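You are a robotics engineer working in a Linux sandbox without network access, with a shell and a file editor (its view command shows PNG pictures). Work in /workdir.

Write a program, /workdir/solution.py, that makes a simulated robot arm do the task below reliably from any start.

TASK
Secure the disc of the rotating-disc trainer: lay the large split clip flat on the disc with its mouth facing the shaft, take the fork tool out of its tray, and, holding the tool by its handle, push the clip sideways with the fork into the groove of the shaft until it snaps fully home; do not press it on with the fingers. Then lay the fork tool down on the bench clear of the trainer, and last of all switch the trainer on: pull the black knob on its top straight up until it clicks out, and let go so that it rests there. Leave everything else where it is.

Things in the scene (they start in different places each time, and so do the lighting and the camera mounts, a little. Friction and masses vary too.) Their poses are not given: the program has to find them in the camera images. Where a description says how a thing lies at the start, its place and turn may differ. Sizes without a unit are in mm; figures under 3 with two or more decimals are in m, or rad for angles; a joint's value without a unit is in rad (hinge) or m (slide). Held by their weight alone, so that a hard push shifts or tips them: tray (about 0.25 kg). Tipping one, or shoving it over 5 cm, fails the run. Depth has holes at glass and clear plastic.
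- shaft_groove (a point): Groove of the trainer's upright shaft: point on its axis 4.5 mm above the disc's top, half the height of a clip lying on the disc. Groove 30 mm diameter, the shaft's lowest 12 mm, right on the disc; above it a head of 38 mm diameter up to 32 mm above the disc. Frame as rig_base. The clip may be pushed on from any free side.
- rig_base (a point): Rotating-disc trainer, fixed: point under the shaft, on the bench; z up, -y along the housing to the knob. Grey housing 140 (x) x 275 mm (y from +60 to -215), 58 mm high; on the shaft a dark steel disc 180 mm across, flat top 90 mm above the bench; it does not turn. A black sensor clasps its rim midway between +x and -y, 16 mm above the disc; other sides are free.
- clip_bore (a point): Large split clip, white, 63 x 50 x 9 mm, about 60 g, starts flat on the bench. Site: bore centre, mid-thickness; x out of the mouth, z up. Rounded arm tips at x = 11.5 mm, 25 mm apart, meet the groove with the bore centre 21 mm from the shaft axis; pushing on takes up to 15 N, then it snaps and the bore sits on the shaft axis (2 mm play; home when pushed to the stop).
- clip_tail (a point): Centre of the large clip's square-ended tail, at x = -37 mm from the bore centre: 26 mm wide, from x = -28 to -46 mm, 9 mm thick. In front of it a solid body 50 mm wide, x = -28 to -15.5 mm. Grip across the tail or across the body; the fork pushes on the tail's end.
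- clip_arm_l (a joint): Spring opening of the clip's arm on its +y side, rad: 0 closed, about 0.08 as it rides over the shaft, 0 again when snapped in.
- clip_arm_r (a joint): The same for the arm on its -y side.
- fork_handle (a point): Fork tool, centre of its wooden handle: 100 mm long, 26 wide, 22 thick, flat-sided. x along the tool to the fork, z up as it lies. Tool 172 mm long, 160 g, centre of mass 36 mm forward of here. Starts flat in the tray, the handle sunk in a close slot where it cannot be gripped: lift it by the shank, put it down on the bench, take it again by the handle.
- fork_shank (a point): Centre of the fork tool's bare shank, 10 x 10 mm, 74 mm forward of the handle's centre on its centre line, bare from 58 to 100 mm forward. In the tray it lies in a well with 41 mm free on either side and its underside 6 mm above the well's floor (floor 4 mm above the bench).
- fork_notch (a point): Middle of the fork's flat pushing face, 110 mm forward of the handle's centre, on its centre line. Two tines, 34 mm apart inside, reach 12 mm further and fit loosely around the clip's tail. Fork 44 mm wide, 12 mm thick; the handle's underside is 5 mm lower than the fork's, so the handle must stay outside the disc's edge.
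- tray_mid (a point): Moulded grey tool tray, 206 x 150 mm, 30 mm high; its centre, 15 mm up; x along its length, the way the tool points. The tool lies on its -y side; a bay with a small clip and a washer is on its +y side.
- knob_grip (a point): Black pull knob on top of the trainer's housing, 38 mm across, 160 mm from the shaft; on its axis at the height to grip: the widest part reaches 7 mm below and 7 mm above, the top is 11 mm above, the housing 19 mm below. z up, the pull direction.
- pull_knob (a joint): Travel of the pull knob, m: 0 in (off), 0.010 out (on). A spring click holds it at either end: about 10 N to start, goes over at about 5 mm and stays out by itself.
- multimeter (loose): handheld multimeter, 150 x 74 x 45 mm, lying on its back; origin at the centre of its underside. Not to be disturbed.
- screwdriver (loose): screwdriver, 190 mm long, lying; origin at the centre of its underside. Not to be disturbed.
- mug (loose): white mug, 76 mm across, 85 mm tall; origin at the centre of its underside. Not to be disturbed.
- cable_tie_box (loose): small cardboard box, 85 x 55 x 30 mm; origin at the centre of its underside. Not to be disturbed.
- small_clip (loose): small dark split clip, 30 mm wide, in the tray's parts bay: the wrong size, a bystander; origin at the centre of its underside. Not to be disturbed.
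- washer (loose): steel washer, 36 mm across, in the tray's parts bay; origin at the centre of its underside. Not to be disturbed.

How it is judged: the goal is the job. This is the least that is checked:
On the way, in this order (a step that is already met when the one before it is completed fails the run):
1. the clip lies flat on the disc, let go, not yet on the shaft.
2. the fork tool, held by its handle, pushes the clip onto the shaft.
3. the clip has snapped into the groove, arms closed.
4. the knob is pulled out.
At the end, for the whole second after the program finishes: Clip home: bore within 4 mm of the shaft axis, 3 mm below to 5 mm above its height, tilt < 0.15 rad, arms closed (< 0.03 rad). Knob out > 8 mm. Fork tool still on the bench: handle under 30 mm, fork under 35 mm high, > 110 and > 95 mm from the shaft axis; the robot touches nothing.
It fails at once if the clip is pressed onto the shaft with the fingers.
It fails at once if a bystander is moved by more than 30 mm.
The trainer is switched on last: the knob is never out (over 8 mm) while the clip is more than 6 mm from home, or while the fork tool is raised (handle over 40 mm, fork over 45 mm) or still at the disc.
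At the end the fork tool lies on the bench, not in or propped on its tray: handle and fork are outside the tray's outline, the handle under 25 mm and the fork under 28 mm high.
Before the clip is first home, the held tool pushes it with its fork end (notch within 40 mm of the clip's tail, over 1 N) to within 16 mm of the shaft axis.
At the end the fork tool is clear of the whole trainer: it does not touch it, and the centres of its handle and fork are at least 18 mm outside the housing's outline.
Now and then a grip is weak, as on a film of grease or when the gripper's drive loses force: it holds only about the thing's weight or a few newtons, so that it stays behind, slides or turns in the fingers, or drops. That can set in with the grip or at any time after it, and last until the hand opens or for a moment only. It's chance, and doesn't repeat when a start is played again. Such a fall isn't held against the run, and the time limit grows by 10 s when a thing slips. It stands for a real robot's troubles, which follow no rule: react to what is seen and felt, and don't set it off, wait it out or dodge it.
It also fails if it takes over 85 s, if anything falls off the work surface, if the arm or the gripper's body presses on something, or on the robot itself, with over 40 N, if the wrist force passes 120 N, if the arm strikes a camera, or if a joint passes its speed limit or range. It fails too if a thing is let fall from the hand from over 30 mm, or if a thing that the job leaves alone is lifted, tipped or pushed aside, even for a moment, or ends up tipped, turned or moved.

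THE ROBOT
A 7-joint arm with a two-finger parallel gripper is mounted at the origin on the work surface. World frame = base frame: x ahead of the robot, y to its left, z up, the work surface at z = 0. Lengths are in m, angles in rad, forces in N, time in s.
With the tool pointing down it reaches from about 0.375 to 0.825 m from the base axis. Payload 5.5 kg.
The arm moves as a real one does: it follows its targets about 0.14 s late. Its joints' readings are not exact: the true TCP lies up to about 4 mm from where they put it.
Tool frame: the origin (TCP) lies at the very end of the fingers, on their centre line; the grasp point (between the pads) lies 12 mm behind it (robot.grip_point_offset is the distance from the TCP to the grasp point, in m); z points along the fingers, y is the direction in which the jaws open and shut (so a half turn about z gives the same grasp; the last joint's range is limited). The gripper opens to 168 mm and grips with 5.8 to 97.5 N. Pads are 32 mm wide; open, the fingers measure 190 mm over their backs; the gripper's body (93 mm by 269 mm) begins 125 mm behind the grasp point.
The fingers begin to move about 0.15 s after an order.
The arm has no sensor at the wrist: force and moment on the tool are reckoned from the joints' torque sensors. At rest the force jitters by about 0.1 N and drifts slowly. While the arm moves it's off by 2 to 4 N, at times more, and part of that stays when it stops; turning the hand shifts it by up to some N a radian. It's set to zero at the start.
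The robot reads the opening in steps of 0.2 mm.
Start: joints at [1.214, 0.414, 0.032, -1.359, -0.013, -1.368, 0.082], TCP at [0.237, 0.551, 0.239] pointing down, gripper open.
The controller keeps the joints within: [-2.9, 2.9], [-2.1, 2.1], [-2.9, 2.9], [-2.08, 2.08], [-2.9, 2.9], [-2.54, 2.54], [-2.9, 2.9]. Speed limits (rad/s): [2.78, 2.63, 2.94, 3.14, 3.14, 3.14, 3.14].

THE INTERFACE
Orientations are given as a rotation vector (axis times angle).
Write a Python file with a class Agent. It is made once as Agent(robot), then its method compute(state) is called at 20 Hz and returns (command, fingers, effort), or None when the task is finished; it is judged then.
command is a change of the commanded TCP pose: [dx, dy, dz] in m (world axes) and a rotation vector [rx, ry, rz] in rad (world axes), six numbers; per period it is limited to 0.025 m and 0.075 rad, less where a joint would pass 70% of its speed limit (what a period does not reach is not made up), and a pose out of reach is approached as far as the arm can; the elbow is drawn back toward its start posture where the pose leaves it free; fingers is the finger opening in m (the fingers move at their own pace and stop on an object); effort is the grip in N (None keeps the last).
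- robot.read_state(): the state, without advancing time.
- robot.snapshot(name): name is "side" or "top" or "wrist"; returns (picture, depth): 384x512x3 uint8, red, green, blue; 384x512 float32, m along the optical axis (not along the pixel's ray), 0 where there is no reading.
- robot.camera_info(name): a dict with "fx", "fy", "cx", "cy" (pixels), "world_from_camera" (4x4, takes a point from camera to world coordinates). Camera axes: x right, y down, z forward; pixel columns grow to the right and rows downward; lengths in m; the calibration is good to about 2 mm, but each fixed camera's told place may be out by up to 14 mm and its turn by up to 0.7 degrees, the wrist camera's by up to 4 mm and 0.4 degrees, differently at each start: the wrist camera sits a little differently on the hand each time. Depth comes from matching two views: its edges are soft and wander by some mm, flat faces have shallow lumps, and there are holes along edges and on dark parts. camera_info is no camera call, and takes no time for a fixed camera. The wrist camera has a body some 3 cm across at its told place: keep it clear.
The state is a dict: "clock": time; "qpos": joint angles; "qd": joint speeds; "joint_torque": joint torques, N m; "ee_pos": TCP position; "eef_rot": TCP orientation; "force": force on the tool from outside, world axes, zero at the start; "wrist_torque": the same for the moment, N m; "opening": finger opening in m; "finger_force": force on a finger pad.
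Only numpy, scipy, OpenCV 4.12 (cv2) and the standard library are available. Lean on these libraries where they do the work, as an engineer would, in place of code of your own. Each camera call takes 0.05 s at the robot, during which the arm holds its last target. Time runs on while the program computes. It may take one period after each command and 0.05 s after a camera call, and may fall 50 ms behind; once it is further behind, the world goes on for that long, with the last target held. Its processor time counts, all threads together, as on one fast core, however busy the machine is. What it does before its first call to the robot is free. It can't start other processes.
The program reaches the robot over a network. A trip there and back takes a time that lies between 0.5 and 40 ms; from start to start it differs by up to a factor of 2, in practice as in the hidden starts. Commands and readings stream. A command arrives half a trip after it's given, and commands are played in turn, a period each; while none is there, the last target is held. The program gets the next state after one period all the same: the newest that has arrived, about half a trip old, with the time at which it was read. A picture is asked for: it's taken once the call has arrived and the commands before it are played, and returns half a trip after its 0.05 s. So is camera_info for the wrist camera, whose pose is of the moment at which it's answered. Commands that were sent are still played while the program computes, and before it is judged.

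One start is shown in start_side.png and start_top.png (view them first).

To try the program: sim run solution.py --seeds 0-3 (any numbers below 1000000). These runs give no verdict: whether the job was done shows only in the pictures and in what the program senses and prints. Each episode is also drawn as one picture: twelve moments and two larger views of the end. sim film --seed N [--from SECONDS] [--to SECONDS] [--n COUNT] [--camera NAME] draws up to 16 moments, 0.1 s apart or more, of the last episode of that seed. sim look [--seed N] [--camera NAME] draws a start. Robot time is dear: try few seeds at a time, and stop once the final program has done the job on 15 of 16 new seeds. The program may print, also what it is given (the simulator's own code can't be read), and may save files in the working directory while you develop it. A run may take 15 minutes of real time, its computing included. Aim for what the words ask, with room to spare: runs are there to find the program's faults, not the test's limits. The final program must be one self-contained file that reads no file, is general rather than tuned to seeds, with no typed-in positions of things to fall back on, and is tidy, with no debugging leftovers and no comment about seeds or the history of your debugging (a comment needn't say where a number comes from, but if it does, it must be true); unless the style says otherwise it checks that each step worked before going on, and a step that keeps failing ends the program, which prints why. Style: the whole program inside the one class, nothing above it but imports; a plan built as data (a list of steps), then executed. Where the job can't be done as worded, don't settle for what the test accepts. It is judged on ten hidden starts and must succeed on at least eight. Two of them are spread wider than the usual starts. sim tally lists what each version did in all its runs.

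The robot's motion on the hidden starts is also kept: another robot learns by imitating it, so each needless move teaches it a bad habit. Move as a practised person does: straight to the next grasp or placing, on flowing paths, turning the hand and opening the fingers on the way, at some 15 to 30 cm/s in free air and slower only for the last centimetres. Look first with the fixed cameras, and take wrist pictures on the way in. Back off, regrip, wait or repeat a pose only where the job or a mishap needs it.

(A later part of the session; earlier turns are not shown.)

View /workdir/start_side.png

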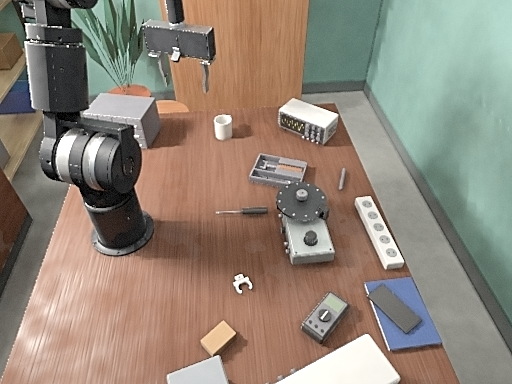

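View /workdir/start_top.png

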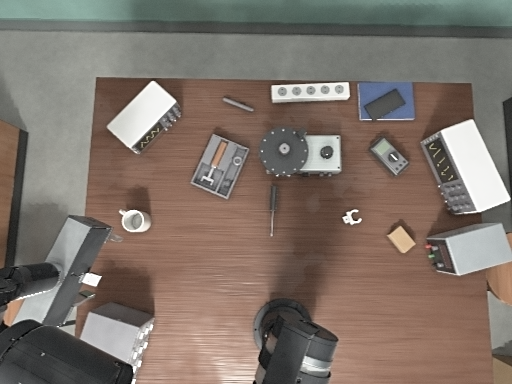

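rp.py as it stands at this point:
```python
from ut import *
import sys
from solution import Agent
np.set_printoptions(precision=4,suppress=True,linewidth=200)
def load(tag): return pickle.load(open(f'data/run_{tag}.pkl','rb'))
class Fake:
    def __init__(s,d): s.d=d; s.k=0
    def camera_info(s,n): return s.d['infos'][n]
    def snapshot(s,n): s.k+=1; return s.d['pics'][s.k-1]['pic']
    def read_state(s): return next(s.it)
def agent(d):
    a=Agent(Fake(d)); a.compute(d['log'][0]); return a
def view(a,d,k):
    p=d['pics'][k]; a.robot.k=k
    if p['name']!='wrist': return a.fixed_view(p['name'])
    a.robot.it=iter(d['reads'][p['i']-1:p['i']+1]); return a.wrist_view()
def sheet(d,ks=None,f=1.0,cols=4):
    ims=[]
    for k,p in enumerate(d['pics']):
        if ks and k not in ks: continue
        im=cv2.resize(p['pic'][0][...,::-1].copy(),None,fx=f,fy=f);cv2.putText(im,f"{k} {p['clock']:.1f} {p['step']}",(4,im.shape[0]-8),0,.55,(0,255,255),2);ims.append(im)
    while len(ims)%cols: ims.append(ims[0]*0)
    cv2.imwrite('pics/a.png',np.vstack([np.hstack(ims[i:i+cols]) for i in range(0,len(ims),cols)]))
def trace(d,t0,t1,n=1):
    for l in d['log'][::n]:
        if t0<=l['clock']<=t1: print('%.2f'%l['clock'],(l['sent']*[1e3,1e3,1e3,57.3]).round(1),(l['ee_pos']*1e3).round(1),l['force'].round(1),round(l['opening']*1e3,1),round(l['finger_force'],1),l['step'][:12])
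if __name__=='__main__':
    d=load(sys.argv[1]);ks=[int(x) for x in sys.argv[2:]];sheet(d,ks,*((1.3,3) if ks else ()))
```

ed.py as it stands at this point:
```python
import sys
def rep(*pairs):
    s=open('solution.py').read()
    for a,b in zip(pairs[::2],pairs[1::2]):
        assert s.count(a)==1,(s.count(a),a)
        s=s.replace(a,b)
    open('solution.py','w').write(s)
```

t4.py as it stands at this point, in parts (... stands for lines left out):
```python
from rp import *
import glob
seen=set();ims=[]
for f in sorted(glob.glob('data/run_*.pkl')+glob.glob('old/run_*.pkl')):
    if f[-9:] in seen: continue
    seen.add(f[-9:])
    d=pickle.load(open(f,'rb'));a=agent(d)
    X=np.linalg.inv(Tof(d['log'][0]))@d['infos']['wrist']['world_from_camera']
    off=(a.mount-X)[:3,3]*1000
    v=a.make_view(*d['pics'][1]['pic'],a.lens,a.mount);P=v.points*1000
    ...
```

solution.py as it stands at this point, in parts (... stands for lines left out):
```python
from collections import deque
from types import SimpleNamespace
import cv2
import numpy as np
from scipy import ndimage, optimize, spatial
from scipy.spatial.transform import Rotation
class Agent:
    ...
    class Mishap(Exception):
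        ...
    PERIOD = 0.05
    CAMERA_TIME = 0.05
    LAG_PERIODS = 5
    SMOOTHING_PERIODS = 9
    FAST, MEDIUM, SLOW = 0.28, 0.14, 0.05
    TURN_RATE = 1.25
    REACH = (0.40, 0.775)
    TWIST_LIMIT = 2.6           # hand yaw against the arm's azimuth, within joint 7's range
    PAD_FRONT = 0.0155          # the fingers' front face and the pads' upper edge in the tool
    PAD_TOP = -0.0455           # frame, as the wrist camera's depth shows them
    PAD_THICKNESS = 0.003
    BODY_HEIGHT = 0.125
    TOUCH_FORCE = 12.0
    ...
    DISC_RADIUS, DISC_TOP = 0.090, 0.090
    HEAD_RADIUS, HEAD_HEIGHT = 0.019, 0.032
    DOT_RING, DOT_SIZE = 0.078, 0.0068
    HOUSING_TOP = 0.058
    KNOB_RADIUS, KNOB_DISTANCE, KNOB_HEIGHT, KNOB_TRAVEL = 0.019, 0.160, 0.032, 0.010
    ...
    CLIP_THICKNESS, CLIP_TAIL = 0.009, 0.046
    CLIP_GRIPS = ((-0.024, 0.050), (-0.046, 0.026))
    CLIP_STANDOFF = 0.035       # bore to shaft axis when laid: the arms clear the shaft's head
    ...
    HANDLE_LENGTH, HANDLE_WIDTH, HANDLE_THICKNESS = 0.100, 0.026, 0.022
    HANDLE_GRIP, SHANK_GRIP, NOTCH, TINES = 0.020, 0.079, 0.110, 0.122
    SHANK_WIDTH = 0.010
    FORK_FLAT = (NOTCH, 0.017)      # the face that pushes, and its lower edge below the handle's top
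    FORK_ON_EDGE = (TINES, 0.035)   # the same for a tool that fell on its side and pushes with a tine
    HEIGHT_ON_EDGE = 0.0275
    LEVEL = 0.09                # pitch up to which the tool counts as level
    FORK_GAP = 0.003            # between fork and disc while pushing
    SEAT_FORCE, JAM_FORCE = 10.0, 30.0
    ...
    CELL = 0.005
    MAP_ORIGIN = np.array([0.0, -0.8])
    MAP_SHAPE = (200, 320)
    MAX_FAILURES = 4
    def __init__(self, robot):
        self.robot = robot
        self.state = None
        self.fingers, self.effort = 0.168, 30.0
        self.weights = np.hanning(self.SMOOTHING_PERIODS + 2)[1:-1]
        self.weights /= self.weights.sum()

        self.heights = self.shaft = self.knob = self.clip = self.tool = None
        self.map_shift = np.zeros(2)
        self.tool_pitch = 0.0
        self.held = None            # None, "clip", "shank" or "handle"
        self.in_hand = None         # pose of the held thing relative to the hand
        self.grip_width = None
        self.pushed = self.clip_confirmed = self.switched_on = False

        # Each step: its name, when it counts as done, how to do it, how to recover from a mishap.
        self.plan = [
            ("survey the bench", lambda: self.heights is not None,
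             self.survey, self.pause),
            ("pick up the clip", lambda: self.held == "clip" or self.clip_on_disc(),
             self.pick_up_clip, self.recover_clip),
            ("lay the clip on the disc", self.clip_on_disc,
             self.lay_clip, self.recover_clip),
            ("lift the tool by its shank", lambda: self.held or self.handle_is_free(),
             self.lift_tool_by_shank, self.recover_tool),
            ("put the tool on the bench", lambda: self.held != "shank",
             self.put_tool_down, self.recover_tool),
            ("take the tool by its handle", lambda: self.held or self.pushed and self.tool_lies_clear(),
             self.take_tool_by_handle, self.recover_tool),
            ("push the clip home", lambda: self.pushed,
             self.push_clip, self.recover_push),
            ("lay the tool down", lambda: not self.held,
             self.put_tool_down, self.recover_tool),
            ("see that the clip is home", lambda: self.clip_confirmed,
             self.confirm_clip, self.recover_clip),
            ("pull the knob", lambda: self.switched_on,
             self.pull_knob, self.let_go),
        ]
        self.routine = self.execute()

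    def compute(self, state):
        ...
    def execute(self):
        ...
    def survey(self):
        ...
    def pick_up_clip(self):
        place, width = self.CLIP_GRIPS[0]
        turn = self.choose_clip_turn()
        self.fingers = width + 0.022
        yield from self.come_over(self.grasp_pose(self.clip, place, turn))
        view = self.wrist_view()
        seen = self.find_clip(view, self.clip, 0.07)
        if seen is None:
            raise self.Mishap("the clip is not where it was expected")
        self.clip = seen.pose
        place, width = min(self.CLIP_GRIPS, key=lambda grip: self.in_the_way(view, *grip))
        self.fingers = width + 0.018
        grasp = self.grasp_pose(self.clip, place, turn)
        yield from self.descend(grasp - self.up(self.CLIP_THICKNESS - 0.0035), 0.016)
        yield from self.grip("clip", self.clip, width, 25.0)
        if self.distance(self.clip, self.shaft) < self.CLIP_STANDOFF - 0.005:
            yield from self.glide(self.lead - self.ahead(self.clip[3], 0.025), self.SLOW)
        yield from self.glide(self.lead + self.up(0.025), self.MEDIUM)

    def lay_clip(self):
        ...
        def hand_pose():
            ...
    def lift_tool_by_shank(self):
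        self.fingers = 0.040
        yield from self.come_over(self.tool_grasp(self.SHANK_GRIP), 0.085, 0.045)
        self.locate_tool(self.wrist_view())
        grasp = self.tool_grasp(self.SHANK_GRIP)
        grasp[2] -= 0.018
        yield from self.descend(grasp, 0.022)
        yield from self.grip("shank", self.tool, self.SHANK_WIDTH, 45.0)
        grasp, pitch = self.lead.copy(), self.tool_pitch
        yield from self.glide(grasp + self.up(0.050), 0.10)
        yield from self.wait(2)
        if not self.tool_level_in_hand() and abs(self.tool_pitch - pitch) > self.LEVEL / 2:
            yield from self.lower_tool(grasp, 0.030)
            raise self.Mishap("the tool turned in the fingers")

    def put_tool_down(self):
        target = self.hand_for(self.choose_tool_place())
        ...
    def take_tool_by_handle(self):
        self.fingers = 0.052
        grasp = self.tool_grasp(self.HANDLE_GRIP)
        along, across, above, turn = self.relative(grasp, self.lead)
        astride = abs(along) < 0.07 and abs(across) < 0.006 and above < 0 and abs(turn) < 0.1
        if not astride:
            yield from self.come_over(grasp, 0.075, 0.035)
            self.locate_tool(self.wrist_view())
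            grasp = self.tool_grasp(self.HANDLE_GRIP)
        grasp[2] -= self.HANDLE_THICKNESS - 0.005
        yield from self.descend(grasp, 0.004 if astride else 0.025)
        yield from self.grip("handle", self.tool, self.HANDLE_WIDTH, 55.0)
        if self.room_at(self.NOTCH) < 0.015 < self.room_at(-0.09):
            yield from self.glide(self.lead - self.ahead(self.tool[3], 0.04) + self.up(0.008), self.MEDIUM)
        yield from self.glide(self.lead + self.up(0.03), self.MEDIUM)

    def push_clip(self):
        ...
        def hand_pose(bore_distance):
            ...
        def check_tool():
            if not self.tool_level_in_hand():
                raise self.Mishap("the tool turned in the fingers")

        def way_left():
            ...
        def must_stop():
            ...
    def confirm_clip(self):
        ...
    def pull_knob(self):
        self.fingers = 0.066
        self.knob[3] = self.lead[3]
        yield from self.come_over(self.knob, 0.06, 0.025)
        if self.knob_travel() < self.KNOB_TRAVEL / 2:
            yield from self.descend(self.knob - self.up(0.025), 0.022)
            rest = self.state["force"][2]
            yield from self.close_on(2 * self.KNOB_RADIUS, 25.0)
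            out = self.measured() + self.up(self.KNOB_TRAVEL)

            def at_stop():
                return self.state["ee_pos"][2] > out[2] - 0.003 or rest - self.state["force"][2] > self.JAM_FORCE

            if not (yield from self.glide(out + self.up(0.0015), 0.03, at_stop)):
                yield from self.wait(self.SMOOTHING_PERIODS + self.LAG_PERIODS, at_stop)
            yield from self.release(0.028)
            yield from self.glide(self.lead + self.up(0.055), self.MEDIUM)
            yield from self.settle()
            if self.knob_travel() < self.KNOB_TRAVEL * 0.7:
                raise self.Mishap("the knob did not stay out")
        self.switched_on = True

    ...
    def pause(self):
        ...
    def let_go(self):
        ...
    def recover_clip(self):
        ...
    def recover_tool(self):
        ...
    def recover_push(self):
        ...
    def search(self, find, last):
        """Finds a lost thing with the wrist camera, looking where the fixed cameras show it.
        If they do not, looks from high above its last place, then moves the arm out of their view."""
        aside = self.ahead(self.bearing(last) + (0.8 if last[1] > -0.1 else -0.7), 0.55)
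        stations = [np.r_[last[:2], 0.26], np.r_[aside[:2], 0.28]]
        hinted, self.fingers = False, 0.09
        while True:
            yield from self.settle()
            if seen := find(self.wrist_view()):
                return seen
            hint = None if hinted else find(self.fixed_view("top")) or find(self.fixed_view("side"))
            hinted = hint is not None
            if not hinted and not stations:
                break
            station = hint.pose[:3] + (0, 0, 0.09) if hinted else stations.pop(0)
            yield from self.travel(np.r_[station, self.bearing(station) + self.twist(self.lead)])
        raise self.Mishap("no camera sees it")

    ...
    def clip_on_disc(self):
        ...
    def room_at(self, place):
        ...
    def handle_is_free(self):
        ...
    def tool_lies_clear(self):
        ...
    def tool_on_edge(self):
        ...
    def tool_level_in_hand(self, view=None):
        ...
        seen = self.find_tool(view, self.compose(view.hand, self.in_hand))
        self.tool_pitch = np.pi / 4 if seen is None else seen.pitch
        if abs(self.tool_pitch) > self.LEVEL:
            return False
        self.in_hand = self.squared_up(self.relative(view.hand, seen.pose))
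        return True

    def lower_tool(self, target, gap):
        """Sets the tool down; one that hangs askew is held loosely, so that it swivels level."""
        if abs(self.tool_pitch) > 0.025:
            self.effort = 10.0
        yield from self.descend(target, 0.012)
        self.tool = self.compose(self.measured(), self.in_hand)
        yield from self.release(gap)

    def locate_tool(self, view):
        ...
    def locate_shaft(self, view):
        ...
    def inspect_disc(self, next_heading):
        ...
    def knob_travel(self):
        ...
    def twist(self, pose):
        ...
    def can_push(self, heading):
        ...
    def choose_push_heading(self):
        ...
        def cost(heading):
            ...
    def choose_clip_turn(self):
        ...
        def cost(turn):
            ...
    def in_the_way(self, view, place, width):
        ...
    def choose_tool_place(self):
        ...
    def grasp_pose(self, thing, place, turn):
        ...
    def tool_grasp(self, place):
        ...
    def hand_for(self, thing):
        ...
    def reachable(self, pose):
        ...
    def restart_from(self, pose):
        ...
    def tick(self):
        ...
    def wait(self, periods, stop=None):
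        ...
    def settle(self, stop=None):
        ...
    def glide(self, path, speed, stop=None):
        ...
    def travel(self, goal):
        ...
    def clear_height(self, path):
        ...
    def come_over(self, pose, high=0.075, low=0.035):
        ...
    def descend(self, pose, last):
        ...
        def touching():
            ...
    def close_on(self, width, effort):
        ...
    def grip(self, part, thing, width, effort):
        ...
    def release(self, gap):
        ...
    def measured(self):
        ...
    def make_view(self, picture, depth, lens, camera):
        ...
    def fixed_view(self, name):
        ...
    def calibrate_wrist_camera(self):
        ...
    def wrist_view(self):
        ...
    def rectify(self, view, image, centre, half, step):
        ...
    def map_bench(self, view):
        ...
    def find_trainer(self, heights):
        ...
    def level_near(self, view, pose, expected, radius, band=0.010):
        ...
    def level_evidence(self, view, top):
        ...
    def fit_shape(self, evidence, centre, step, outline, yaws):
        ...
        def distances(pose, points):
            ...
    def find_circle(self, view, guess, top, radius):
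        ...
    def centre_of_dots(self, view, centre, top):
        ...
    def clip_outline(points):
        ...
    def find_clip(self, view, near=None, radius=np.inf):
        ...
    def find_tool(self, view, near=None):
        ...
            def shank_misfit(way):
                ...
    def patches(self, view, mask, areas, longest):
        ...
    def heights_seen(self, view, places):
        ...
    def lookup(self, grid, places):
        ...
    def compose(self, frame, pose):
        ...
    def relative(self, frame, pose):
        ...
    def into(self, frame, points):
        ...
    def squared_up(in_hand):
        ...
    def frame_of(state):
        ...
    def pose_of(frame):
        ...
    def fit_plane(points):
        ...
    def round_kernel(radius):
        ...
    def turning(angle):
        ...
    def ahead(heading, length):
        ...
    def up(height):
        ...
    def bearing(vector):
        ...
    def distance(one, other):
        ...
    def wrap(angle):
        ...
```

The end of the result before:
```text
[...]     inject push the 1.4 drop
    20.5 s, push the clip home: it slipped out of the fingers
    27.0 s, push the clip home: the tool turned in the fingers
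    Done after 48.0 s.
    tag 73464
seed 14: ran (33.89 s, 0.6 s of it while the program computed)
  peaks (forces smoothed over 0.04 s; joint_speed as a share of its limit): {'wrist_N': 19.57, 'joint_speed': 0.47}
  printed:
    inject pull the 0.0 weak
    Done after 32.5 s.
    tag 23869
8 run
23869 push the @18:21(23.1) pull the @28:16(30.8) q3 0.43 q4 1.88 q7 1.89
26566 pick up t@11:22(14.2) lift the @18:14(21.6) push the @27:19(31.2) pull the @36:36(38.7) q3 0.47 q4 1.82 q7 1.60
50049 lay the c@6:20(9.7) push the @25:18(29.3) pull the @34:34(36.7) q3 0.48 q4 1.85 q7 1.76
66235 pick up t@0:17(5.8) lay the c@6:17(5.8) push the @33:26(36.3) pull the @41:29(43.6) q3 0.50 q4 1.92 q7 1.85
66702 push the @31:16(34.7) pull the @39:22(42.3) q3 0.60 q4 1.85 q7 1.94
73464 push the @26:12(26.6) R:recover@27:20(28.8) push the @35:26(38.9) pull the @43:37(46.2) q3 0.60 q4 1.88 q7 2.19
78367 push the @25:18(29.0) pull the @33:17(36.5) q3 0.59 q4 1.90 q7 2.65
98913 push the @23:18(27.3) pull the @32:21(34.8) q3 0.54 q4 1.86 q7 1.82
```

```bash
cd /workdir; for t in 73464 66702 ; do sed -n '/>> push/,/>> pull/p' data/run_$t.txt | cut -c1-130; echo; done; sed -n '/>> lay the clip/,/>> lift/p' data/run_26566.txt data/run_78367.txt | cut -c1-130;  sed -n '/>> lay the clip/,/>> lift/p' data/run_78367.txt | cut -c1-130; sed -n '/>> put the/,/>> take/p' data/run_50049.txt | cut -c1-130; python3 -c "
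from rp import *
d=load('73464');trace(d,25.8,27.2,2);sheet(d,list(range(9,24)),.8,5)"
```

View /workdir/pics/a.png

```text
18.41 >> push the clip home
19.39 tool [0.5874 0.2386 0.1433 4.9352] -0.0004 in hand [ 0.0183 -0.0003  0.0162  3.136 ]
20.43 tool [0.5837 0.2399 0.0278 4.8793] 0.0549 in hand [ 0.0223 -0.0072 -0.0652  3.0283]
20.52 >> R:recover_push
21.71 tool [0.5835 0.2399 0.0277 4.8781] 0.0550 in hand [ 0.0225 -0.006  -0.0711  3.0271]
22.89 shaft [0.636  0.0384] 0.0887
22.89 clip [0.6244 0.0715 0.0974 4.9671] 0.0179 0.9470 rel shaft [ 0.0349  0.0029 -0.0088  1.3161]
22.89 >> take the tool by its handle
24.10 tool [0.5839 0.2397 0.0276 4.8721] 0.0574 in hand [ 0.026   0.0001 -0.0762  3.121 ]
25.95 gripped 0.0217 [ 0.0199  0.      0.0153 -3.1416] err [-0.0001  0.0001  0.0005 -0.0002]
26.20 >> push the clip home
27.04 tool [0.5796 0.2424 0.1524 4.9592] -0.1751 in hand [ 0.0227 -0.0003  0.0193  3.1331]
27.04 >> R:recover_push
28.03 tool [0.6371 0.2826 0.0757 5.0047] -0.1707 in hand [ 0.0227 -0.0007  0.0192 -3.1378]
29.32 tool [0.6442 0.2908 0.0274 5.001 ] 0.0554 in hand [ 0.0232 -0.0005  0.0143  3.1389]
30.45 tool [0.6439 0.2906 0.0275 5.0086] 0.0551 in hand [ 0.0218 -0.0002 -0.0334 -3.1379]
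31.78 shaft [0.6364 0.0384] 0.0887
31.78 clip [0.6248 0.0718 0.0975 4.9779] 0.0182 0.9445 rel shaft [ 0.0353  0.0024 -0.0088  1.3053]
31.78 >> take the tool by its handle
33.12 tool [0.6435 0.2896 0.0275 5.0039] 0.0577 in hand [ 0.0269 -0.0041 -0.0741  3.1335]
34.98 gripped 0.0217 [ 0.0199  0.      0.0151 -3.1416] err [ 0.0002  0.0002  0.0007 -0.001 ]
35.23 >> push the clip home
36.16 tool [0.5857 0.2466 0.1522 5.0108] 0.0533 in hand [ 0.0209 -0.0002  0.0151  3.1409]
37.19 tool [0.5772 0.2347 0.1208 4.9961] 0.0548 in hand [ 0.0207 -0.0002  0.0151  3.132 ]
38.88 tool [0.5883 0.1981 0.1201 5.0128] 0.0531 in hand [ 0.0209 -0.0005  0.0151 -3.1362]
39.33 >> lay the tool down
40.26 tool [0.64   0.2827 0.0662 5.0103] 0.0587 in hand [ 0.0209 -0.0004  0.015  -3.1384]
41.64 tool [0.6453 0.2887 0.0274 5.0012] 0.0559 in hand [ 0.0211 -0.0006  0.015   3.1348]
41.89 >> see that the clip is home
43.27 shaft [0.6365 0.0378] 0.0888
43.27 clip [0.6365 0.0375 0.0976 5.0184] 0.0052 0.9400 rel shaft [-0.0003  0.0001 -0.0088  1.2648]
43.27 >> pull the knob

18.12 >> push the clip home
19.12 tool [0.643  0.2517 0.1438 4.5141] 0.0004 in hand [ 0.0182 -0.0006  0.0166 -3.1391]
20.18 tool [0.6385 0.2481 0.1088 4.5592] 0.0060 in hand [ 0.0183 -0.0007  0.0165  3.1364]
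22.02 tool [0.6348 0.2182 0.1082 4.5726] 0.0102 in hand [ 0.0347 -0.0006  0.016  -3.1344]
22.47 >> R:recover_push
23.36 tool [0.6665 0.2976 0.062  4.5759] 0.0175 in hand [ 0.0376 -0.0006  0.0155 -3.1321]
24.85 tool [0.6727 0.3025 0.0206 4.5578] 0.0054 in hand [ 0.0379 -0.001   0.0143  3.1343]
26.05 tool [0.6724 0.3023 0.0205 4.5567] 0.0063 in hand [ 0.0371 -0.0005 -0.0403  3.1327]
27.45 shaft [0.6084 0.0458] 0.0889
27.45 clip [0.6118 0.0668 0.0974 4.5486] 0.0094 0.9462 rel shaft [ 0.0213  0.     -0.0084  1.7346]
27.45 >> take the tool by its handle
28.87 tool [0.6716 0.3012 0.0205 4.5577] 0.0081 in hand [ 0.027  -0.0029 -0.0709  3.1381]
30.72 gripped 0.0257 [0.0201 0.     0.0161 3.1416] err [ 0.0004 -0.0001  0.0008  0.0005]
30.97 >> push the clip home
31.86 tool [0.6472 0.2486 0.1423 4.5543] -0.0016 in hand [ 0.0214 -0.0003  0.0164 -3.1397]
32.90 tool [0.6402 0.2353 0.1096 4.5486] 0.0016 in hand [ 0.0213 -0.0003  0.0163 -3.1416]
34.65 tool [0.6342 0.1979 0.1097 4.5527] -0.0023 in hand [ 0.0214 -0.0004  0.0164 -3.1384]
35.10 >> lay the tool down
36.05 tool [0.6679 0.2954 0.064  4.5509] 0.0071 in hand [ 0.0215 -0.0005  0.0162 -3.1413]
37.54 tool [0.6724 0.3003 0.0206 4.5476] 0.0054 in hand [ 0.0217 -0.0001  0.0154  3.1401]
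37.79 >> see that the clip is home
39.28 shaft [0.6084 0.0454] 0.0887
39.28 clip [0.6087 0.0452 0.0974 4.5569] 0.0069 0.9367 rel shaft [-0.0002 -0.0004 -0.0086  1.7263]
39.28 >> pull the knob

6.47 >> lay the clip on the disc
8.03 >> R:recover_clip
9.37 clip None
9.37 clip None
9.37 clip [ 0.5146 -0.1939  0.009   3.0786] 0.0857 0.9153 rel shaft [-0.0855 -0.2398  0.081  -3.0786]
11.42 clip [ 0.5142 -0.1792  0.0074  3.0606] 0.0103 0.9476 rel shaft [-0.0827 -0.2266  0.0826 -3.0606]
11.42 >> pick up the clip
12.51 clip [ 0.5147 -0.1798  0.0075  3.086 ] 0.0144 0.9479 rel shaft [-0.0879 -0.2251  0.0825 -3.086 ]
14.18 gripped 0.0494 [-0.0236  0.      0.0061  3.1416] err [-0.0004  0.0003 -0.0006  0.0003]
14.38 >> lay the clip on the disc
16.22 shaft [0.6115 0.0472] 0.0884
16.22 clip [0.6152 0.0649 0.1582 4.5594] 0.0094 0.9278 rel shaft [ 0.018  -0.001  -0.0698  1.7238]
17.67 shaft [0.6122 0.0477] 0.0884
17.67 clip [0.6133 0.081  0.0973 4.6167] 0.0136 0.9361 rel shaft [ 0.0332  0.0021 -0.0089  1.6665]
17.97 >> lift the tool by its shank
5.89 >> lay the clip on the disc
7.88 shaft [ 0.6342 -0.0147] 0.0886
7.88 clip None
8.23 >> R:recover_clip
9.73 clip [0.645  0.0495 0.0972 3.7554] 0.0080 0.9386 rel shaft [ 0.0458  0.0463 -0.0086  2.5278]
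9.73 >> pick up the clip
10.97 clip [0.6436 0.0502 0.0966 3.7535] 0.0092 0.9167 rel shaft [ 0.0449  0.0478 -0.008   2.5297]
12.57 gripped 0.0496 [0.024  0.     0.0059 0.    ] err [-0.0002  0.0002 -0.0004 -0.0001]
12.77 >> lay the clip on the disc
13.86 shaft [ 0.6354 -0.0144] 0.0887
13.86 clip [0.6426 0.0235 0.1569 4.4894] 0.0038 0.9223 rel shaft [ 0.0385  0.0014 -0.0682  1.7937]
15.32 shaft [ 0.6357 -0.0144] 0.0887
15.32 clip [0.6414 0.0201 0.0975 4.5237] 0.0056 0.9462 rel shaft [ 0.0349  0.0008 -0.0089  1.7595]
15.57 >> lift the tool by its shank
5.89 >> lay the clip on the disc
7.88 shaft [ 0.6342 -0.0147] 0.0886
7.88 clip None
8.23 >> R:recover_clip
9.73 clip [0.645  0.0495 0.0972 3.7554] 0.0080 0.9386 rel shaft [ 0.0458  0.0463 -0.0086  2.5278]
9.73 >> pick up the clip
10.97 clip [0.6436 0.0502 0.0966 3.7535] 0.0092 0.9167 rel shaft [ 0.0449  0.0478 -0.008   2.5297]
12.57 gripped 0.0496 [0.024  0.     0.0059 0.    ] err [-0.0002  0.0002 -0.0004 -0.0001]
12.77 >> lay the clip on the disc
13.86 shaft [ 0.6354 -0.0144] 0.0887
13.86 clip [0.6426 0.0235 0.1569 4.4894] 0.0038 0.9223 rel shaft [ 0.0385  0.0014 -0.0682  1.7937]
15.32 shaft [ 0.6357 -0.0144] 0.0887
15.32 clip [0.6414 0.0201 0.0975 4.5237] 0.0056 0.9462 rel shaft [ 0.0349  0.0008 -0.0089  1.7595]
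15.57 >> lift the tool by its shank
14.72 >> put the tool on the bench
15.33 >> R:recover_tool
16.52 tool [0.5227 0.3739 0.0235 2.6387] 0.0139 in hand [ 0.0149  0.0839 -0.0372  2.475 ]
16.52 >> lift the tool by its shank
17.50 tool [0.5206 0.3738 0.0239 2.6575] -0.0028 in hand [ 0.0691 -0.0038 -0.0774  3.1005]
19.45 gripped 0.0097 [0.079  0.     0.0175 3.1416] err [0.0002 0.0003 0.0005 0.0008]
20.13 tool [0.5201 0.3741 0.0502 2.6576] 0.0042 in hand [ 0.0785  0.0003  0.0179 -3.1415]
20.13 >> put the tool on the bench
21.48 tool [ 0.6304  0.2654  0.0641 -2.642 ] -0.0015 in hand [0.0784 0.0001 0.0181 3.1407]
22.92 tool [ 0.63    0.2611  0.0198 -2.5796] 0.0082 in hand [0.0779 0.0001 0.0166 3.1405]
22.92 >> take the tool by its handle
25.85 [587.  219.9  11.7  99.2] [587.  220.1  12.3] [1.9 0.2 6.4] 21.7 55.0 take the too
25.95 [587.  219.9  11.8  99.2] [586.9 220.1  12.2] [2.1 0.7 8.2] 21.7 55.0 take the too
26.05 [587.  219.9  13.7  99.2] [586.9 220.   12.2] [2.6 0.8 6.3] 21.7 55.0 take the too
26.15 [587.  219.9  19.7  99.2] [586.9 220.   12.3] [2.6 0.5 4.7] 21.7 55.0 take the too
26.25 [587.  219.9  30.7  99.2] [586.8 220.   12.3] [3.3 0.5 1. ] 21.7 55.0 push the cli
26.35 [587.  219.9  47.5  99.2] [584.5 219.1  15.2] [ 0.5 -1.7 -4. ] 21.7 55.0 push the cli
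26.45 [587.  219.9  70.6  99.2] [584.7 219.1  26.1] [ 1.3 -0.1 -2.7] 21.7 55.0 push the cli
26.55 [586.8 219.7  96.8  99.6] [586.  219.5  44.3] [ 1.2 -1.5 -3.2] 21.7 55.0 push the cli
26.65 [585.6 218.9 119.4 101.6] [586.2 219.6  66.6] [  1.2  -2.  -12. ] 21.7 55.0 push the cli
26.75 [583.9 217.7 132.1 104.4] [586.5 219.6  92.2] [ 0.9 -0.7 -1.3] 21.7 55.0 push the cli
26.85 [582.8 216.9 134.6 106.3] [586.4 220.7 115.6] [0.7 0.8 0.1] 21.7 55.0 push the cli
26.95 [582.6 216.8 132.1 106.7] [585.5 220.7 130.7] [1.  0.1 0.4] 21.7 55.0 R:recover_pu
27.20 [584.4 218.1 131.1 106.7] [584.6 218.8 136.4] [ 2.3 -0.4 -1.2] 21.7 55.0 R:recover_pu
```

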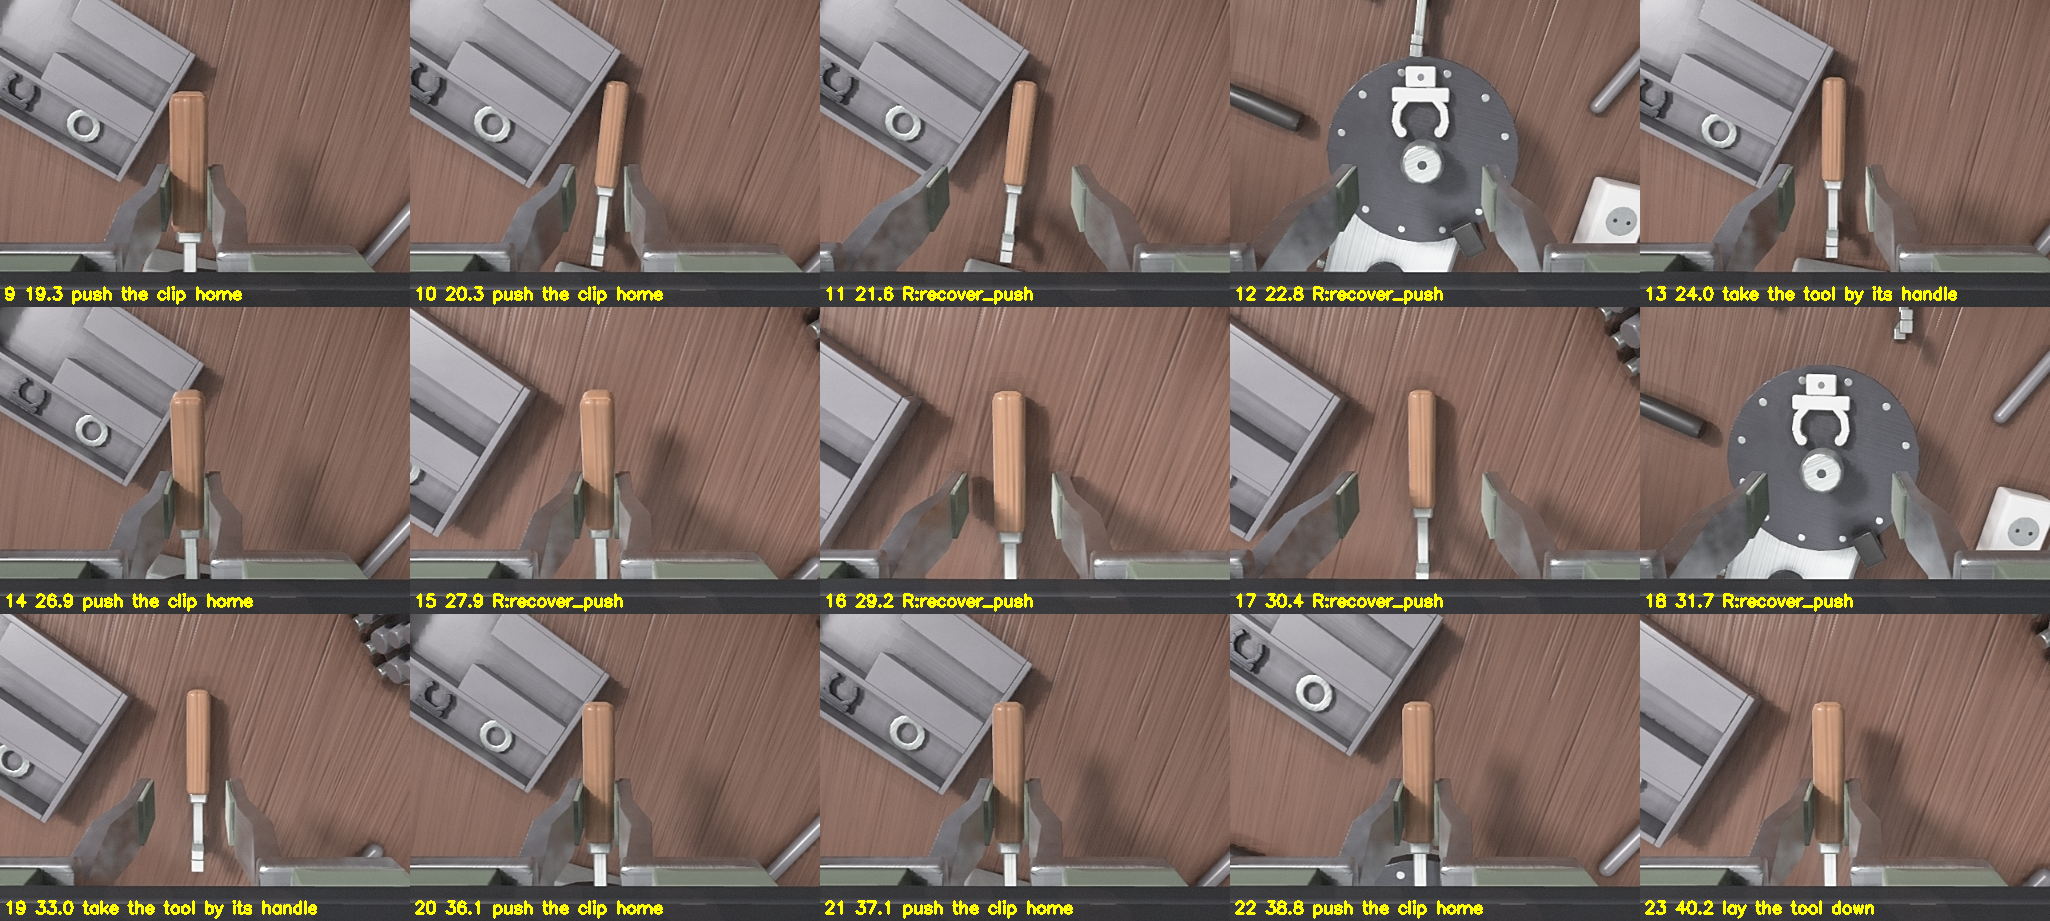

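```bash
cd /workdir; cat > e1.py <<'E'
from ed import rep
rep('''        if self.room_at(self.NOTCH) < 0.015 < self.room_at(-0.09):
            yield from self.glide(self.lead - self.ahead(self.tool[3], 0.04) + self.up(0.008), self.MEDIUM)
        yield from self.glide(self.lead + self.up(0.03), self.MEDIUM)
''','''        yield from self.glide(self.lead + self.up(0.033), self.MEDIUM)
        yield from self.draw_from_under_disc()
''',
'''            raise self.Mishap("the tool turned in the fingers")

    def put_tool_down''','''            raise self.Mishap("the tool turned in the fingers")
        yield from self.draw_from_under_disc()

    def put_tool_down''',
'''    def lower_tool(''','''    def draw_from_under_disc(self):
        """Moves a tool that lay under the disc's overhang outward, before it is raised further."""
        ends = [self.tool + self.ahead(self.tool[3], place) for place in (-self.HANDLE_LENGTH / 2, self.TINES)]
        nearest = min(ends, key=lambda end: self.distance(end, self.shaft))
        overlap = self.DISC_RADIUS + 0.02 - self.distance(nearest, self.shaft)
        if overlap > 0:
            yield from self.glide(self.lead + self.ahead(self.bearing(nearest - self.shaft), overlap + 0.01),
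                                  self.MEDIUM / 2)

    def lower_tool(''',
"width, 25.0)","width, 18.0)","self.KNOB_RADIUS, 25.0)","self.KNOB_RADIUS, 16.0)",
'''            yield from self.settle()
            if seen := find''','''            yield from self.settle()
            if np.linalg.norm((self.measured() - self.sent)[:3]) > 0.012:
                self.sent = self.measured()
            if seen := find''',
"        self.robot = robot\n","        cv2.setNumThreads(1)\n        self.robot = robot\n")
E
python3 e1.py; python3 - <<'E'
from rp import *
import glob
for f in glob.glob('old/run_*.pkl'):
    d=pickle.load(open(f,'rb'));a=agent(d);h=a.heights[60:105,250:290]
    print(f[-9:-4],h.max().round(3),end='; ')
E
sed -n 1,480p solution.py
```

```text
66702 0.218; 66235 0.215; 50049 0.205; 73464 0.219; 87935 0.22; 98913 0.218; 44473 0.213; 78367 0.216; 26566 0.169; 23869 0.213; 56432 0.213; 32868 0.104; 15520 0.213; from collections import deque
from types import SimpleNamespace

import cv2
import numpy as np
from scipy import ndimage, optimize, spatial
from scipy.spatial.transform import Rotation


class Agent:
    """Secures the trainer's disc with the split clip, then switches the trainer on.

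    A pose is [x, y, z, yaw] in m and rad. The hand always points down; its yaw is the heading
    of the tool frame's x axis, the side that carries the wrist camera. For the clip the pose is
    that of the bore, for the fork tool that of the handle's centre, z being the top face.
    """

    class Mishap(Exception):
        """A step did not have the result it should have."""

    # Arm and gripper.
    PERIOD = 0.05
    CAMERA_TIME = 0.05
    LAG_PERIODS = 5
    SMOOTHING_PERIODS = 9
    FAST, MEDIUM, SLOW = 0.28, 0.14, 0.05
    TURN_RATE = 1.25
    REACH = (0.40, 0.775)
    TWIST_LIMIT = 2.6           # hand yaw against the arm's azimuth, within joint 7's range
    PAD_FRONT = 0.0155          # the fingers' front face and the pads' upper edge in the tool
    PAD_TOP = -0.0455           # frame, as the wrist camera's depth shows them
    PAD_THICKNESS = 0.003
    BODY_HEIGHT = 0.125
    TOUCH_FORCE = 12.0

    # Trainer.
    DISC_RADIUS, DISC_TOP = 0.090, 0.090
    HEAD_RADIUS, HEAD_HEIGHT = 0.019, 0.032
    DOT_RING, DOT_SIZE = 0.078, 0.0068
    HOUSING_TOP = 0.058
    KNOB_RADIUS, KNOB_DISTANCE, KNOB_HEIGHT, KNOB_TRAVEL = 0.019, 0.160, 0.032, 0.010

    # Clip; each grip is (place along the clip's x, width there).
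    CLIP_THICKNESS, CLIP_TAIL = 0.009, 0.046
    CLIP_GRIPS = ((-0.024, 0.050), (-0.046, 0.026))
    CLIP_STANDOFF = 0.035       # bore to shaft axis when laid: the arms clear the shaft's head

    # Fork tool; places are along its x from the handle's centre.
    HANDLE_LENGTH, HANDLE_WIDTH, HANDLE_THICKNESS = 0.100, 0.026, 0.022
    HANDLE_GRIP, SHANK_GRIP, NOTCH, TINES = 0.020, 0.079, 0.110, 0.122
    SHANK_WIDTH = 0.010
    FORK_FLAT = (NOTCH, 0.017)      # the face that pushes, and its lower edge below the handle's top
    FORK_ON_EDGE = (TINES, 0.035)   # the same for a tool that fell on its side and pushes with a tine
    HEIGHT_ON_EDGE = 0.0275
    LEVEL = 0.09                # pitch up to which the tool counts as level
    FORK_GAP = 0.003            # between fork and disc while pushing
    SEAT_FORCE, JAM_FORCE = 10.0, 30.0

    # Map of the bench.
    CELL = 0.005
    MAP_ORIGIN = np.array([0.0, -0.8])
    MAP_SHAPE = (200, 320)

    MAX_FAILURES = 4

    def __init__(self, robot):
        cv2.setNumThreads(1)
        self.robot = robot
        self.state = None
        self.fingers, self.effort = 0.168, 30.0
        self.weights = np.hanning(self.SMOOTHING_PERIODS + 2)[1:-1]
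        self.weights /= self.weights.sum()

        self.heights = self.shaft = self.knob = self.clip = self.tool = None
        self.map_shift = np.zeros(2)
        self.tool_pitch = 0.0
        self.held = None            # None, "clip", "shank" or "handle"
        self.in_hand = None         # pose of the held thing relative to the hand
        self.grip_width = None
        self.pushed = self.clip_confirmed = self.switched_on = False

        # Each step: its name, when it counts as done, how to do it, how to recover from a mishap.
        self.plan = [
            ("survey the bench", lambda: self.heights is not None,
             self.survey, self.pause),
            ("pick up the clip", lambda: self.held == "clip" or self.clip_on_disc(),
             self.pick_up_clip, self.recover_clip),
            ("lay the clip on the disc", self.clip_on_disc,
             self.lay_clip, self.recover_clip),
            ("lift the tool by its shank", lambda: self.held or self.handle_is_free(),
             self.lift_tool_by_shank, self.recover_tool),
            ("put the tool on the bench", lambda: self.held != "shank",
             self.put_tool_down, self.recover_tool),
            ("take the tool by its handle", lambda: self.held or self.pushed and self.tool_lies_clear(),
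             self.take_tool_by_handle, self.recover_tool),
            ("push the clip home", lambda: self.pushed,
             self.push_clip, self.recover_push),
            ("lay the tool down", lambda: not self.held,
             self.put_tool_down, self.recover_tool),
            ("see that the clip is home", lambda: self.clip_confirmed,
             self.confirm_clip, self.recover_clip),
            ("pull the knob", lambda: self.switched_on,
             self.pull_knob, self.let_go),
        ]
        self.routine = self.execute()

    def compute(self, state):
        self.state = state
        command = next(self.routine, None)
        return None if command is None else (command, self.fingers, self.effort)

    def execute(self):
        """Runs the first step of the plan that is not done, until all are."""
        self.sent = self.measured()
        self.restart_from(self.sent)
        failures = {}
        while step := next((step for step in self.plan if not step[1]()), None):
            name, _, work, recover = step
            while True:
                try:
                    yield from work()
                    break
                except self.Mishap as mishap:
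                    failures[name] = failures.get(name, 0) + 1
                    print(f"{self.state['clock']:.1f} s, {name}: {mishap}")
                    if failures[name] >= self.MAX_FAILURES:
                        print(f"Giving up: '{name}' keeps failing.")
                        return
                    work = recover
        print(f"Done after {self.state['clock']:.1f} s.")

    # ------------------------------------------------------------------ steps

    def survey(self):
        """Calibrates the wrist camera and finds everything with the top camera."""
        top = self.fixed_view("top")
        self.calibrate_wrist_camera()
        heights, self.room = self.map_bench(top)
        self.find_trainer(heights)
        clip, tool = self.find_clip(top), self.find_tool(top)
        if clip is None or tool is None:
            side = self.fixed_view("side")
            clip, tool = clip or self.find_clip(side), tool or self.find_tool(side)
        if clip is None or tool is None:
            raise self.Mishap("the clip or the tool is not to be seen")
        self.clip, self.tool, self.heights = clip.pose, tool.pose, heights
        yield from self.tick()

    def pick_up_clip(self):
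        place, width = self.CLIP_GRIPS[0]
        turn = self.choose_clip_turn()
        self.fingers = width + 0.022
        yield from self.come_over(self.grasp_pose(self.clip, place, turn))
        view = self.wrist_view()
        seen = self.find_clip(view, self.clip, 0.07)
        if seen is None:
            raise self.Mishap("the clip is not where it was expected")
        self.clip = seen.pose
        place, width = min(self.CLIP_GRIPS, key=lambda grip: self.in_the_way(view, *grip))
        self.fingers = width + 0.018
        grasp = self.grasp_pose(self.clip, place, turn)
        yield from self.descend(grasp - self.up(self.CLIP_THICKNESS - 0.0035), 0.016)
        yield from self.grip("clip", self.clip, width, 18.0)
        if self.distance(self.clip, self.shaft) < self.CLIP_STANDOFF - 0.005:
            yield from self.glide(self.lead - self.ahead(self.clip[3], 0.025), self.SLOW)
        yield from self.glide(self.lead + self.up(0.025), self.MEDIUM)

    def lay_clip(self):
        heading = self.choose_push_heading()

        def hand_pose():
            clip = self.shaft - self.ahead(heading, self.CLIP_STANDOFF)
            clip[2:] = self.shaft[2] + self.CLIP_THICKNESS + 0.0007, heading
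            return self.hand_for(clip)

        yield from self.come_over(hand_pose(), 0.06, 0.025)
        view = self.wrist_view()
        self.locate_shaft(view)
        seen = self.find_clip(view, self.compose(view.hand, self.in_hand), 0.045)
        if seen is not None and seen.tilt < 0.15:
            self.in_hand = self.relative(view.hand, seen.pose)
        yield from self.descend(hand_pose(), 0.015)
        self.clip = self.compose(self.measured(), self.in_hand)
        yield from self.release(0.020)
        view = self.wrist_view()
        self.shaft[:2] = self.centre_of_dots(view, self.shaft[:2], self.shaft[2])
        seen = self.find_clip(view, self.clip, 0.045)
        if seen is None:
            raise self.Mishap("the clip is not to be seen on the disc")
        self.clip = seen.pose
        if seen.tilt > 0.15 or not self.clip_on_disc():
            raise self.Mishap("the clip does not lie flat and facing the shaft")
        yield from self.glide(self.lead + self.up(0.03), self.MEDIUM)

    def lift_tool_by_shank(self):
        self.fingers = 0.040
        yield from self.come_over(self.tool_grasp(self.SHANK_GRIP), 0.085, 0.045)
        self.locate_tool(self.wrist_view())
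        grasp = self.tool_grasp(self.SHANK_GRIP)
        grasp[2] -= 0.018
        yield from self.descend(grasp, 0.022)
        yield from self.grip("shank", self.tool, self.SHANK_WIDTH, 45.0)
        grasp, pitch = self.lead.copy(), self.tool_pitch
        yield from self.glide(grasp + self.up(0.050), 0.10)
        yield from self.wait(2)
        if not self.tool_level_in_hand() and abs(self.tool_pitch - pitch) > self.LEVEL / 2:
            yield from self.lower_tool(grasp, 0.030)
            raise self.Mishap("the tool turned in the fingers")
        yield from self.draw_from_under_disc()

    def put_tool_down(self):
        target = self.hand_for(self.choose_tool_place())
        yield from self.come_over(target, 0.035, 0.025)
        view = self.wrist_view()
        bench = self.level_near(view, target, 0.0, 0.10)
        self.tool_level_in_hand(view)
        target[2] = bench + (self.HEIGHT_ON_EDGE if self.tool_on_edge() else self.HANDLE_THICKNESS) - self.in_hand[2]
        yield from self.lower_tool(target, 0.042)
        self.locate_tool(self.wrist_view())
        if not self.tool_lies_clear():
            raise self.Mishap("the tool does not lie flat and clear on the bench")
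        if self.pushed:
            yield from self.glide(self.lead + self.up(0.03), self.MEDIUM)

    def take_tool_by_handle(self):
        self.fingers = 0.052
        grasp = self.tool_grasp(self.HANDLE_GRIP)
        along, across, above, turn = self.relative(grasp, self.lead)
        astride = abs(along) < 0.07 and abs(across) < 0.006 and above < 0 and abs(turn) < 0.1
        if not astride:
            yield from self.come_over(grasp, 0.075, 0.035)
            self.locate_tool(self.wrist_view())
            grasp = self.tool_grasp(self.HANDLE_GRIP)
        grasp[2] -= self.HANDLE_THICKNESS - 0.005
        yield from self.descend(grasp, 0.004 if astride else 0.025)
        yield from self.grip("handle", self.tool, self.HANDLE_WIDTH, 55.0)
        yield from self.glide(self.lead + self.up(0.033), self.MEDIUM)
        yield from self.draw_from_under_disc()

    def push_clip(self):
        tail = self.clip - self.ahead(self.clip[3], self.CLIP_TAIL)
        heading = self.bearing(self.shaft - tail)
        forward = self.ahead(heading, 1.0)
        face, underside = self.FORK_ON_EDGE if self.tool_on_edge() else self.FORK_FLAT

        def hand_pose(bore_distance):
            """The hand's pose for the fork to touch the clip at that distance from the shaft."""
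            tool = self.shaft - forward * (bore_distance + self.CLIP_TAIL + face)
            tool[2] += self.FORK_GAP + underside - face * self.tool_pitch
            tool[3] = heading
            return self.hand_for(tool)

        def check_tool():
            if not self.tool_level_in_hand():
                raise self.Mishap("the tool turned in the fingers")

        def way_left():
            return (hand_pose(0.0) - self.measured()) @ forward

        def must_stop():
            """Only the clip's arms riding over the shaft may resist hard, and only its stop ends the push."""
            force, way = (rest - self.state["force"]) @ forward[:3], way_left()
            return (force > (self.JAM_FORCE if 0.004 < way < 0.028 else self.SEAT_FORCE)
                    or way < -0.003 or self.state["finger_force"] < self.effort / 4)

        # The tines come down just behind the tail, inside the disc's rim, so they cannot catch on it.
        start = self.distance(self.clip, self.shaft) + self.TINES - face + 0.003
        yield from self.come_over(hand_pose(start), 0.035, 0.022)
        check_tool()
        yield from self.descend(hand_pose(start), 0.015)
        check_tool()
        yield from self.glide(hand_pose(start), self.SLOW)
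        rest = self.state["force"].copy()

        stopped = False
        for bore_distance, speed in ((0.022, self.SLOW), (0.0, 0.03), (-0.007, 0.02)):
            stopped = stopped or (yield from self.glide(hand_pose(bore_distance), speed, must_stop))
        stopped = stopped or (yield from self.settle(must_stop))
        home = self.tool_level_in_hand() and stopped and way_left() < 0.004
        yield from self.glide(self.lead - forward * 0.016, self.MEDIUM / 2)
        yield from self.glide(self.lead - forward * 0.012 + self.up(0.02), self.MEDIUM)
        if not home:
            raise self.Mishap("the fork did not get the clip to its stop")
        self.pushed = True

    def confirm_clip(self):
        """Looks at the clip while passing over the disc on the way to the knob."""
        self.fingers = 0.066
        yield from self.inspect_disc(self.bearing(self.knob - self.shaft))
        if not self.clip_confirmed:
            raise self.Mishap("the clip is not home")

    def pull_knob(self):
        self.fingers = 0.066
        self.knob[3] = self.lead[3]
        yield from self.come_over(self.knob, 0.06, 0.025)
        if self.knob_travel() < self.KNOB_TRAVEL / 2:
            yield from self.descend(self.knob - self.up(0.025), 0.022)
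            rest = self.state["force"][2]
            yield from self.close_on(2 * self.KNOB_RADIUS, 16.0)
            out = self.measured() + self.up(self.KNOB_TRAVEL)

            def at_stop():
                return self.state["ee_pos"][2] > out[2] - 0.003 or rest - self.state["force"][2] > self.JAM_FORCE

            if not (yield from self.glide(out + self.up(0.0015), 0.03, at_stop)):
                yield from self.wait(self.SMOOTHING_PERIODS + self.LAG_PERIODS, at_stop)
            yield from self.release(0.028)
            yield from self.glide(self.lead + self.up(0.055), self.MEDIUM)
            yield from self.settle()
            if self.knob_travel() < self.KNOB_TRAVEL * 0.7:
                raise self.Mishap("the knob did not stay out")
        self.switched_on = True

    # --------------------------------------------------------------- recovery

    def pause(self):
        yield from self.wait(2)

    def let_go(self):
        """Frees the hand without letting anything fall, and raises it."""
        if self.held in ("shank", "handle"):
            yield from self.put_tool_down()
        elif self.grip_width is not None or self.fingers == 0.0:
            yield from self.release(0.025)
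        rise = max(self.clear_height(self.lead[None])[0], 0.06) - self.lead[2]
        yield from self.glide(self.lead + self.up(max(rise, 0)), self.MEDIUM)
        yield from self.wait(3)

    def recover_clip(self):
        if self.held == "clip":
            return
        yield from self.let_go()
        self.clip = (yield from self.search(self.find_clip, self.clip)).pose
        self.pushed = self.distance(self.clip, self.shaft) < 0.003

    def recover_tool(self):
        yield from self.let_go()
        seen = yield from self.search(self.find_tool, self.tool)
        self.tool, self.tool_pitch = seen.pose, seen.pitch

    def recover_push(self):
        touched = self.distance(self.lead, self.shaft) < 0.20
        yield from self.recover_tool()
        if touched and not (yield from self.inspect_disc(self.bearing(self.tool - self.shaft))):
            yield from self.recover_clip()

    def search(self, find, last):
        """Finds a lost thing with the wrist camera, looking where the fixed cameras show it.
        If they do not, looks from high above its last place, then moves the arm out of their view."""
        aside = self.ahead(self.bearing(last) + (0.8 if last[1] > -0.1 else -0.7), 0.55)
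        stations = [np.r_[last[:2], 0.26], np.r_[aside[:2], 0.28]]
        hinted, self.fingers = False, 0.09
        while True:
            yield from self.settle()
            if np.linalg.norm((self.measured() - self.sent)[:3]) > 0.012:
                self.sent = self.measured()
            if seen := find(self.wrist_view()):
                return seen
            hint = None if hinted else find(self.fixed_view("top")) or find(self.fixed_view("side"))
            hinted = hint is not None
            if not hinted and not stations:
                break
            station = hint.pose[:3] + (0, 0, 0.09) if hinted else stations.pop(0)
            yield from self.travel(np.r_[station, self.bearing(station) + self.twist(self.lead)])
        raise self.Mishap("no camera sees it")

    # ---------------------------------------------------- what the steps share

    def clip_on_disc(self):
        """Whether the clip is pushed on, or lies on the disc ready for the fork."""
        if self.pushed:
            return True
        along, across, above, _ = self.relative(self.clip, self.shaft)
        return (self.held != "clip" and 0 < along < 0.05 and abs(across) < 0.005
                and abs(above + self.CLIP_THICKNESS) < 0.005 and self.can_push(self.clip[3]))

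    def room_at(self, place):
        """The distance from that place on the tool to the nearest other thing on the bench."""
        return self.lookup(self.room, self.tool + self.ahead(self.tool[3], place))

    def handle_is_free(self):
        """Whether the tool lies flat on the bench, with room for the fingers at its handle."""
        return (self.tool[2] < self.HEIGHT_ON_EDGE + 0.004 and abs(self.tool_pitch) < self.LEVEL
                and self.room_at(self.HANDLE_GRIP) > 0.032)

    def tool_lies_clear(self):
        return self.handle_is_free() and self.room_at(-0.04) > 0.018 and self.room_at(self.NOTCH) > 0.028

    def tool_on_edge(self):
        return self.held == "handle" and self.grip_width < (self.HANDLE_WIDTH + self.HANDLE_THICKNESS) / 2

    def tool_level_in_hand(self, view=None):
        """Measures how the tool sits in the fingers; False if it has turned or is not seen."""
        view = view or self.wrist_view()
        seen = self.find_tool(view, self.compose(view.hand, self.in_hand))
        self.tool_pitch = np.pi / 4 if seen is None else seen.pitch
        if abs(self.tool_pitch) > self.LEVEL:
            return False
        self.in_hand = self.squared_up(self.relative(view.hand, seen.pose))
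        return True

    def draw_from_under_disc(self):
        """Moves a tool that lay under the disc's overhang outward, before it is raised further."""
        ends = [self.tool + self.ahead(self.tool[3], place) for place in (-self.HANDLE_LENGTH / 2, self.TINES)]
        nearest = min(ends, key=lambda end: self.distance(end, self.shaft))
        overlap = self.DISC_RADIUS + 0.02 - self.distance(nearest, self.shaft)
        if overlap > 0:
            yield from self.glide(self.lead + self.ahead(self.bearing(nearest - self.shaft), overlap + 0.01),
                                  self.MEDIUM / 2)

    def lower_tool(self, target, gap):
        """Sets the tool down; one that hangs askew is held loosely, so that it swivels level."""
        if abs(self.tool_pitch) > 0.025:
            self.effort = 10.0
        yield from self.descend(target, 0.012)
        self.tool = self.compose(self.measured(), self.in_hand)
        yield from self.release(gap)

    def locate_tool(self, view):
        seen = self.find_tool(view, self.tool)
        if seen is None:
            raise self.Mishap("the tool is not where it was expected")
        self.tool, self.tool_pitch = seen.pose, seen.pitch

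    def locate_shaft(self, view):
        """Corrects the shaft's place, and with it all that only the top camera has seen."""
        top = self.level_near(view, self.shaft, self.shaft[2], 0.08)
        centre = self.find_circle(view, self.shaft, top, self.DISC_RADIUS)
        if centre is None:
            raise self.Mishap("the disc is not where it was expected")
        centre = self.centre_of_dots(view, centre, top)
        shift = centre - self.shaft[:2]
        self.map_shift += shift
        self.knob[:2] += shift
        self.shaft[:3] = *centre, top

    def inspect_disc(self, next_heading):
        """Passes over the disc and sees where the clip is; False if it is not there."""
        station = self.shaft + self.ahead(self.lead[3], -0.03)
        station[2:] = self.shaft[2] + 0.075, self.lead[3]
        yield from self.travel(station)
        for _ in range(self.SMOOTHING_PERIODS + self.LAG_PERIODS):
            if self.distance(self.measured(), station) < 0.035:
                break
            yield from self.glide(self.lead + self.ahead(next_heading, self.MEDIUM * self.PERIOD), self.FAST)
        view = self.wrist_view()
        self.locate_shaft(view)
        seen = self.find_clip(view, self.shaft + self.up(self.CLIP_THICKNESS), 0.10)
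        if seen is not None:
            self.clip = seen.pose
        self.pushed = self.clip_confirmed = (
            seen is not None and seen.tilt < 0.15 and self.distance(self.clip, self.shaft) < 0.003)
        return seen is not None

    def knob_travel(self):
        """Finds the knob in a wrist picture and returns how far it is out."""
        view = self.wrist_view()
        housing = self.level_near(view, self.knob, self.shaft[2] - self.DISC_TOP + self.HOUSING_TOP, 0.055)
        top = self.level_near(view, self.knob, housing + self.KNOB_HEIGHT + 0.005, 0.03, 0.009)
        centre = self.find_circle(view, self.knob, top, self.KNOB_RADIUS)
        if centre is None:
            raise self.Mishap("the knob is not where it was expected")
        self.knob[:3] = *centre, top
        return top - housing - self.KNOB_HEIGHT

    # ---------------------------------------------------------------- choices

    def twist(self, pose):
        """The hand's yaw against the arm's azimuth."""
        return self.wrap(pose[3] - self.bearing(pose))

    def can_push(self, heading):
        """Whether the arm can push along that heading, clear of the sensor and the knob."""
        side = self.wrap(heading + np.pi - self.bearing(self.knob - self.shaft))
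        start = self.shaft - self.ahead(heading, 0.19)
        return not -0.9 < side < 1.5 and self.REACH[0] < np.hypot(*start[:2]) < self.REACH[1]

    def choose_push_heading(self):
        """The push that needs the least turning and carrying of the tool."""
```

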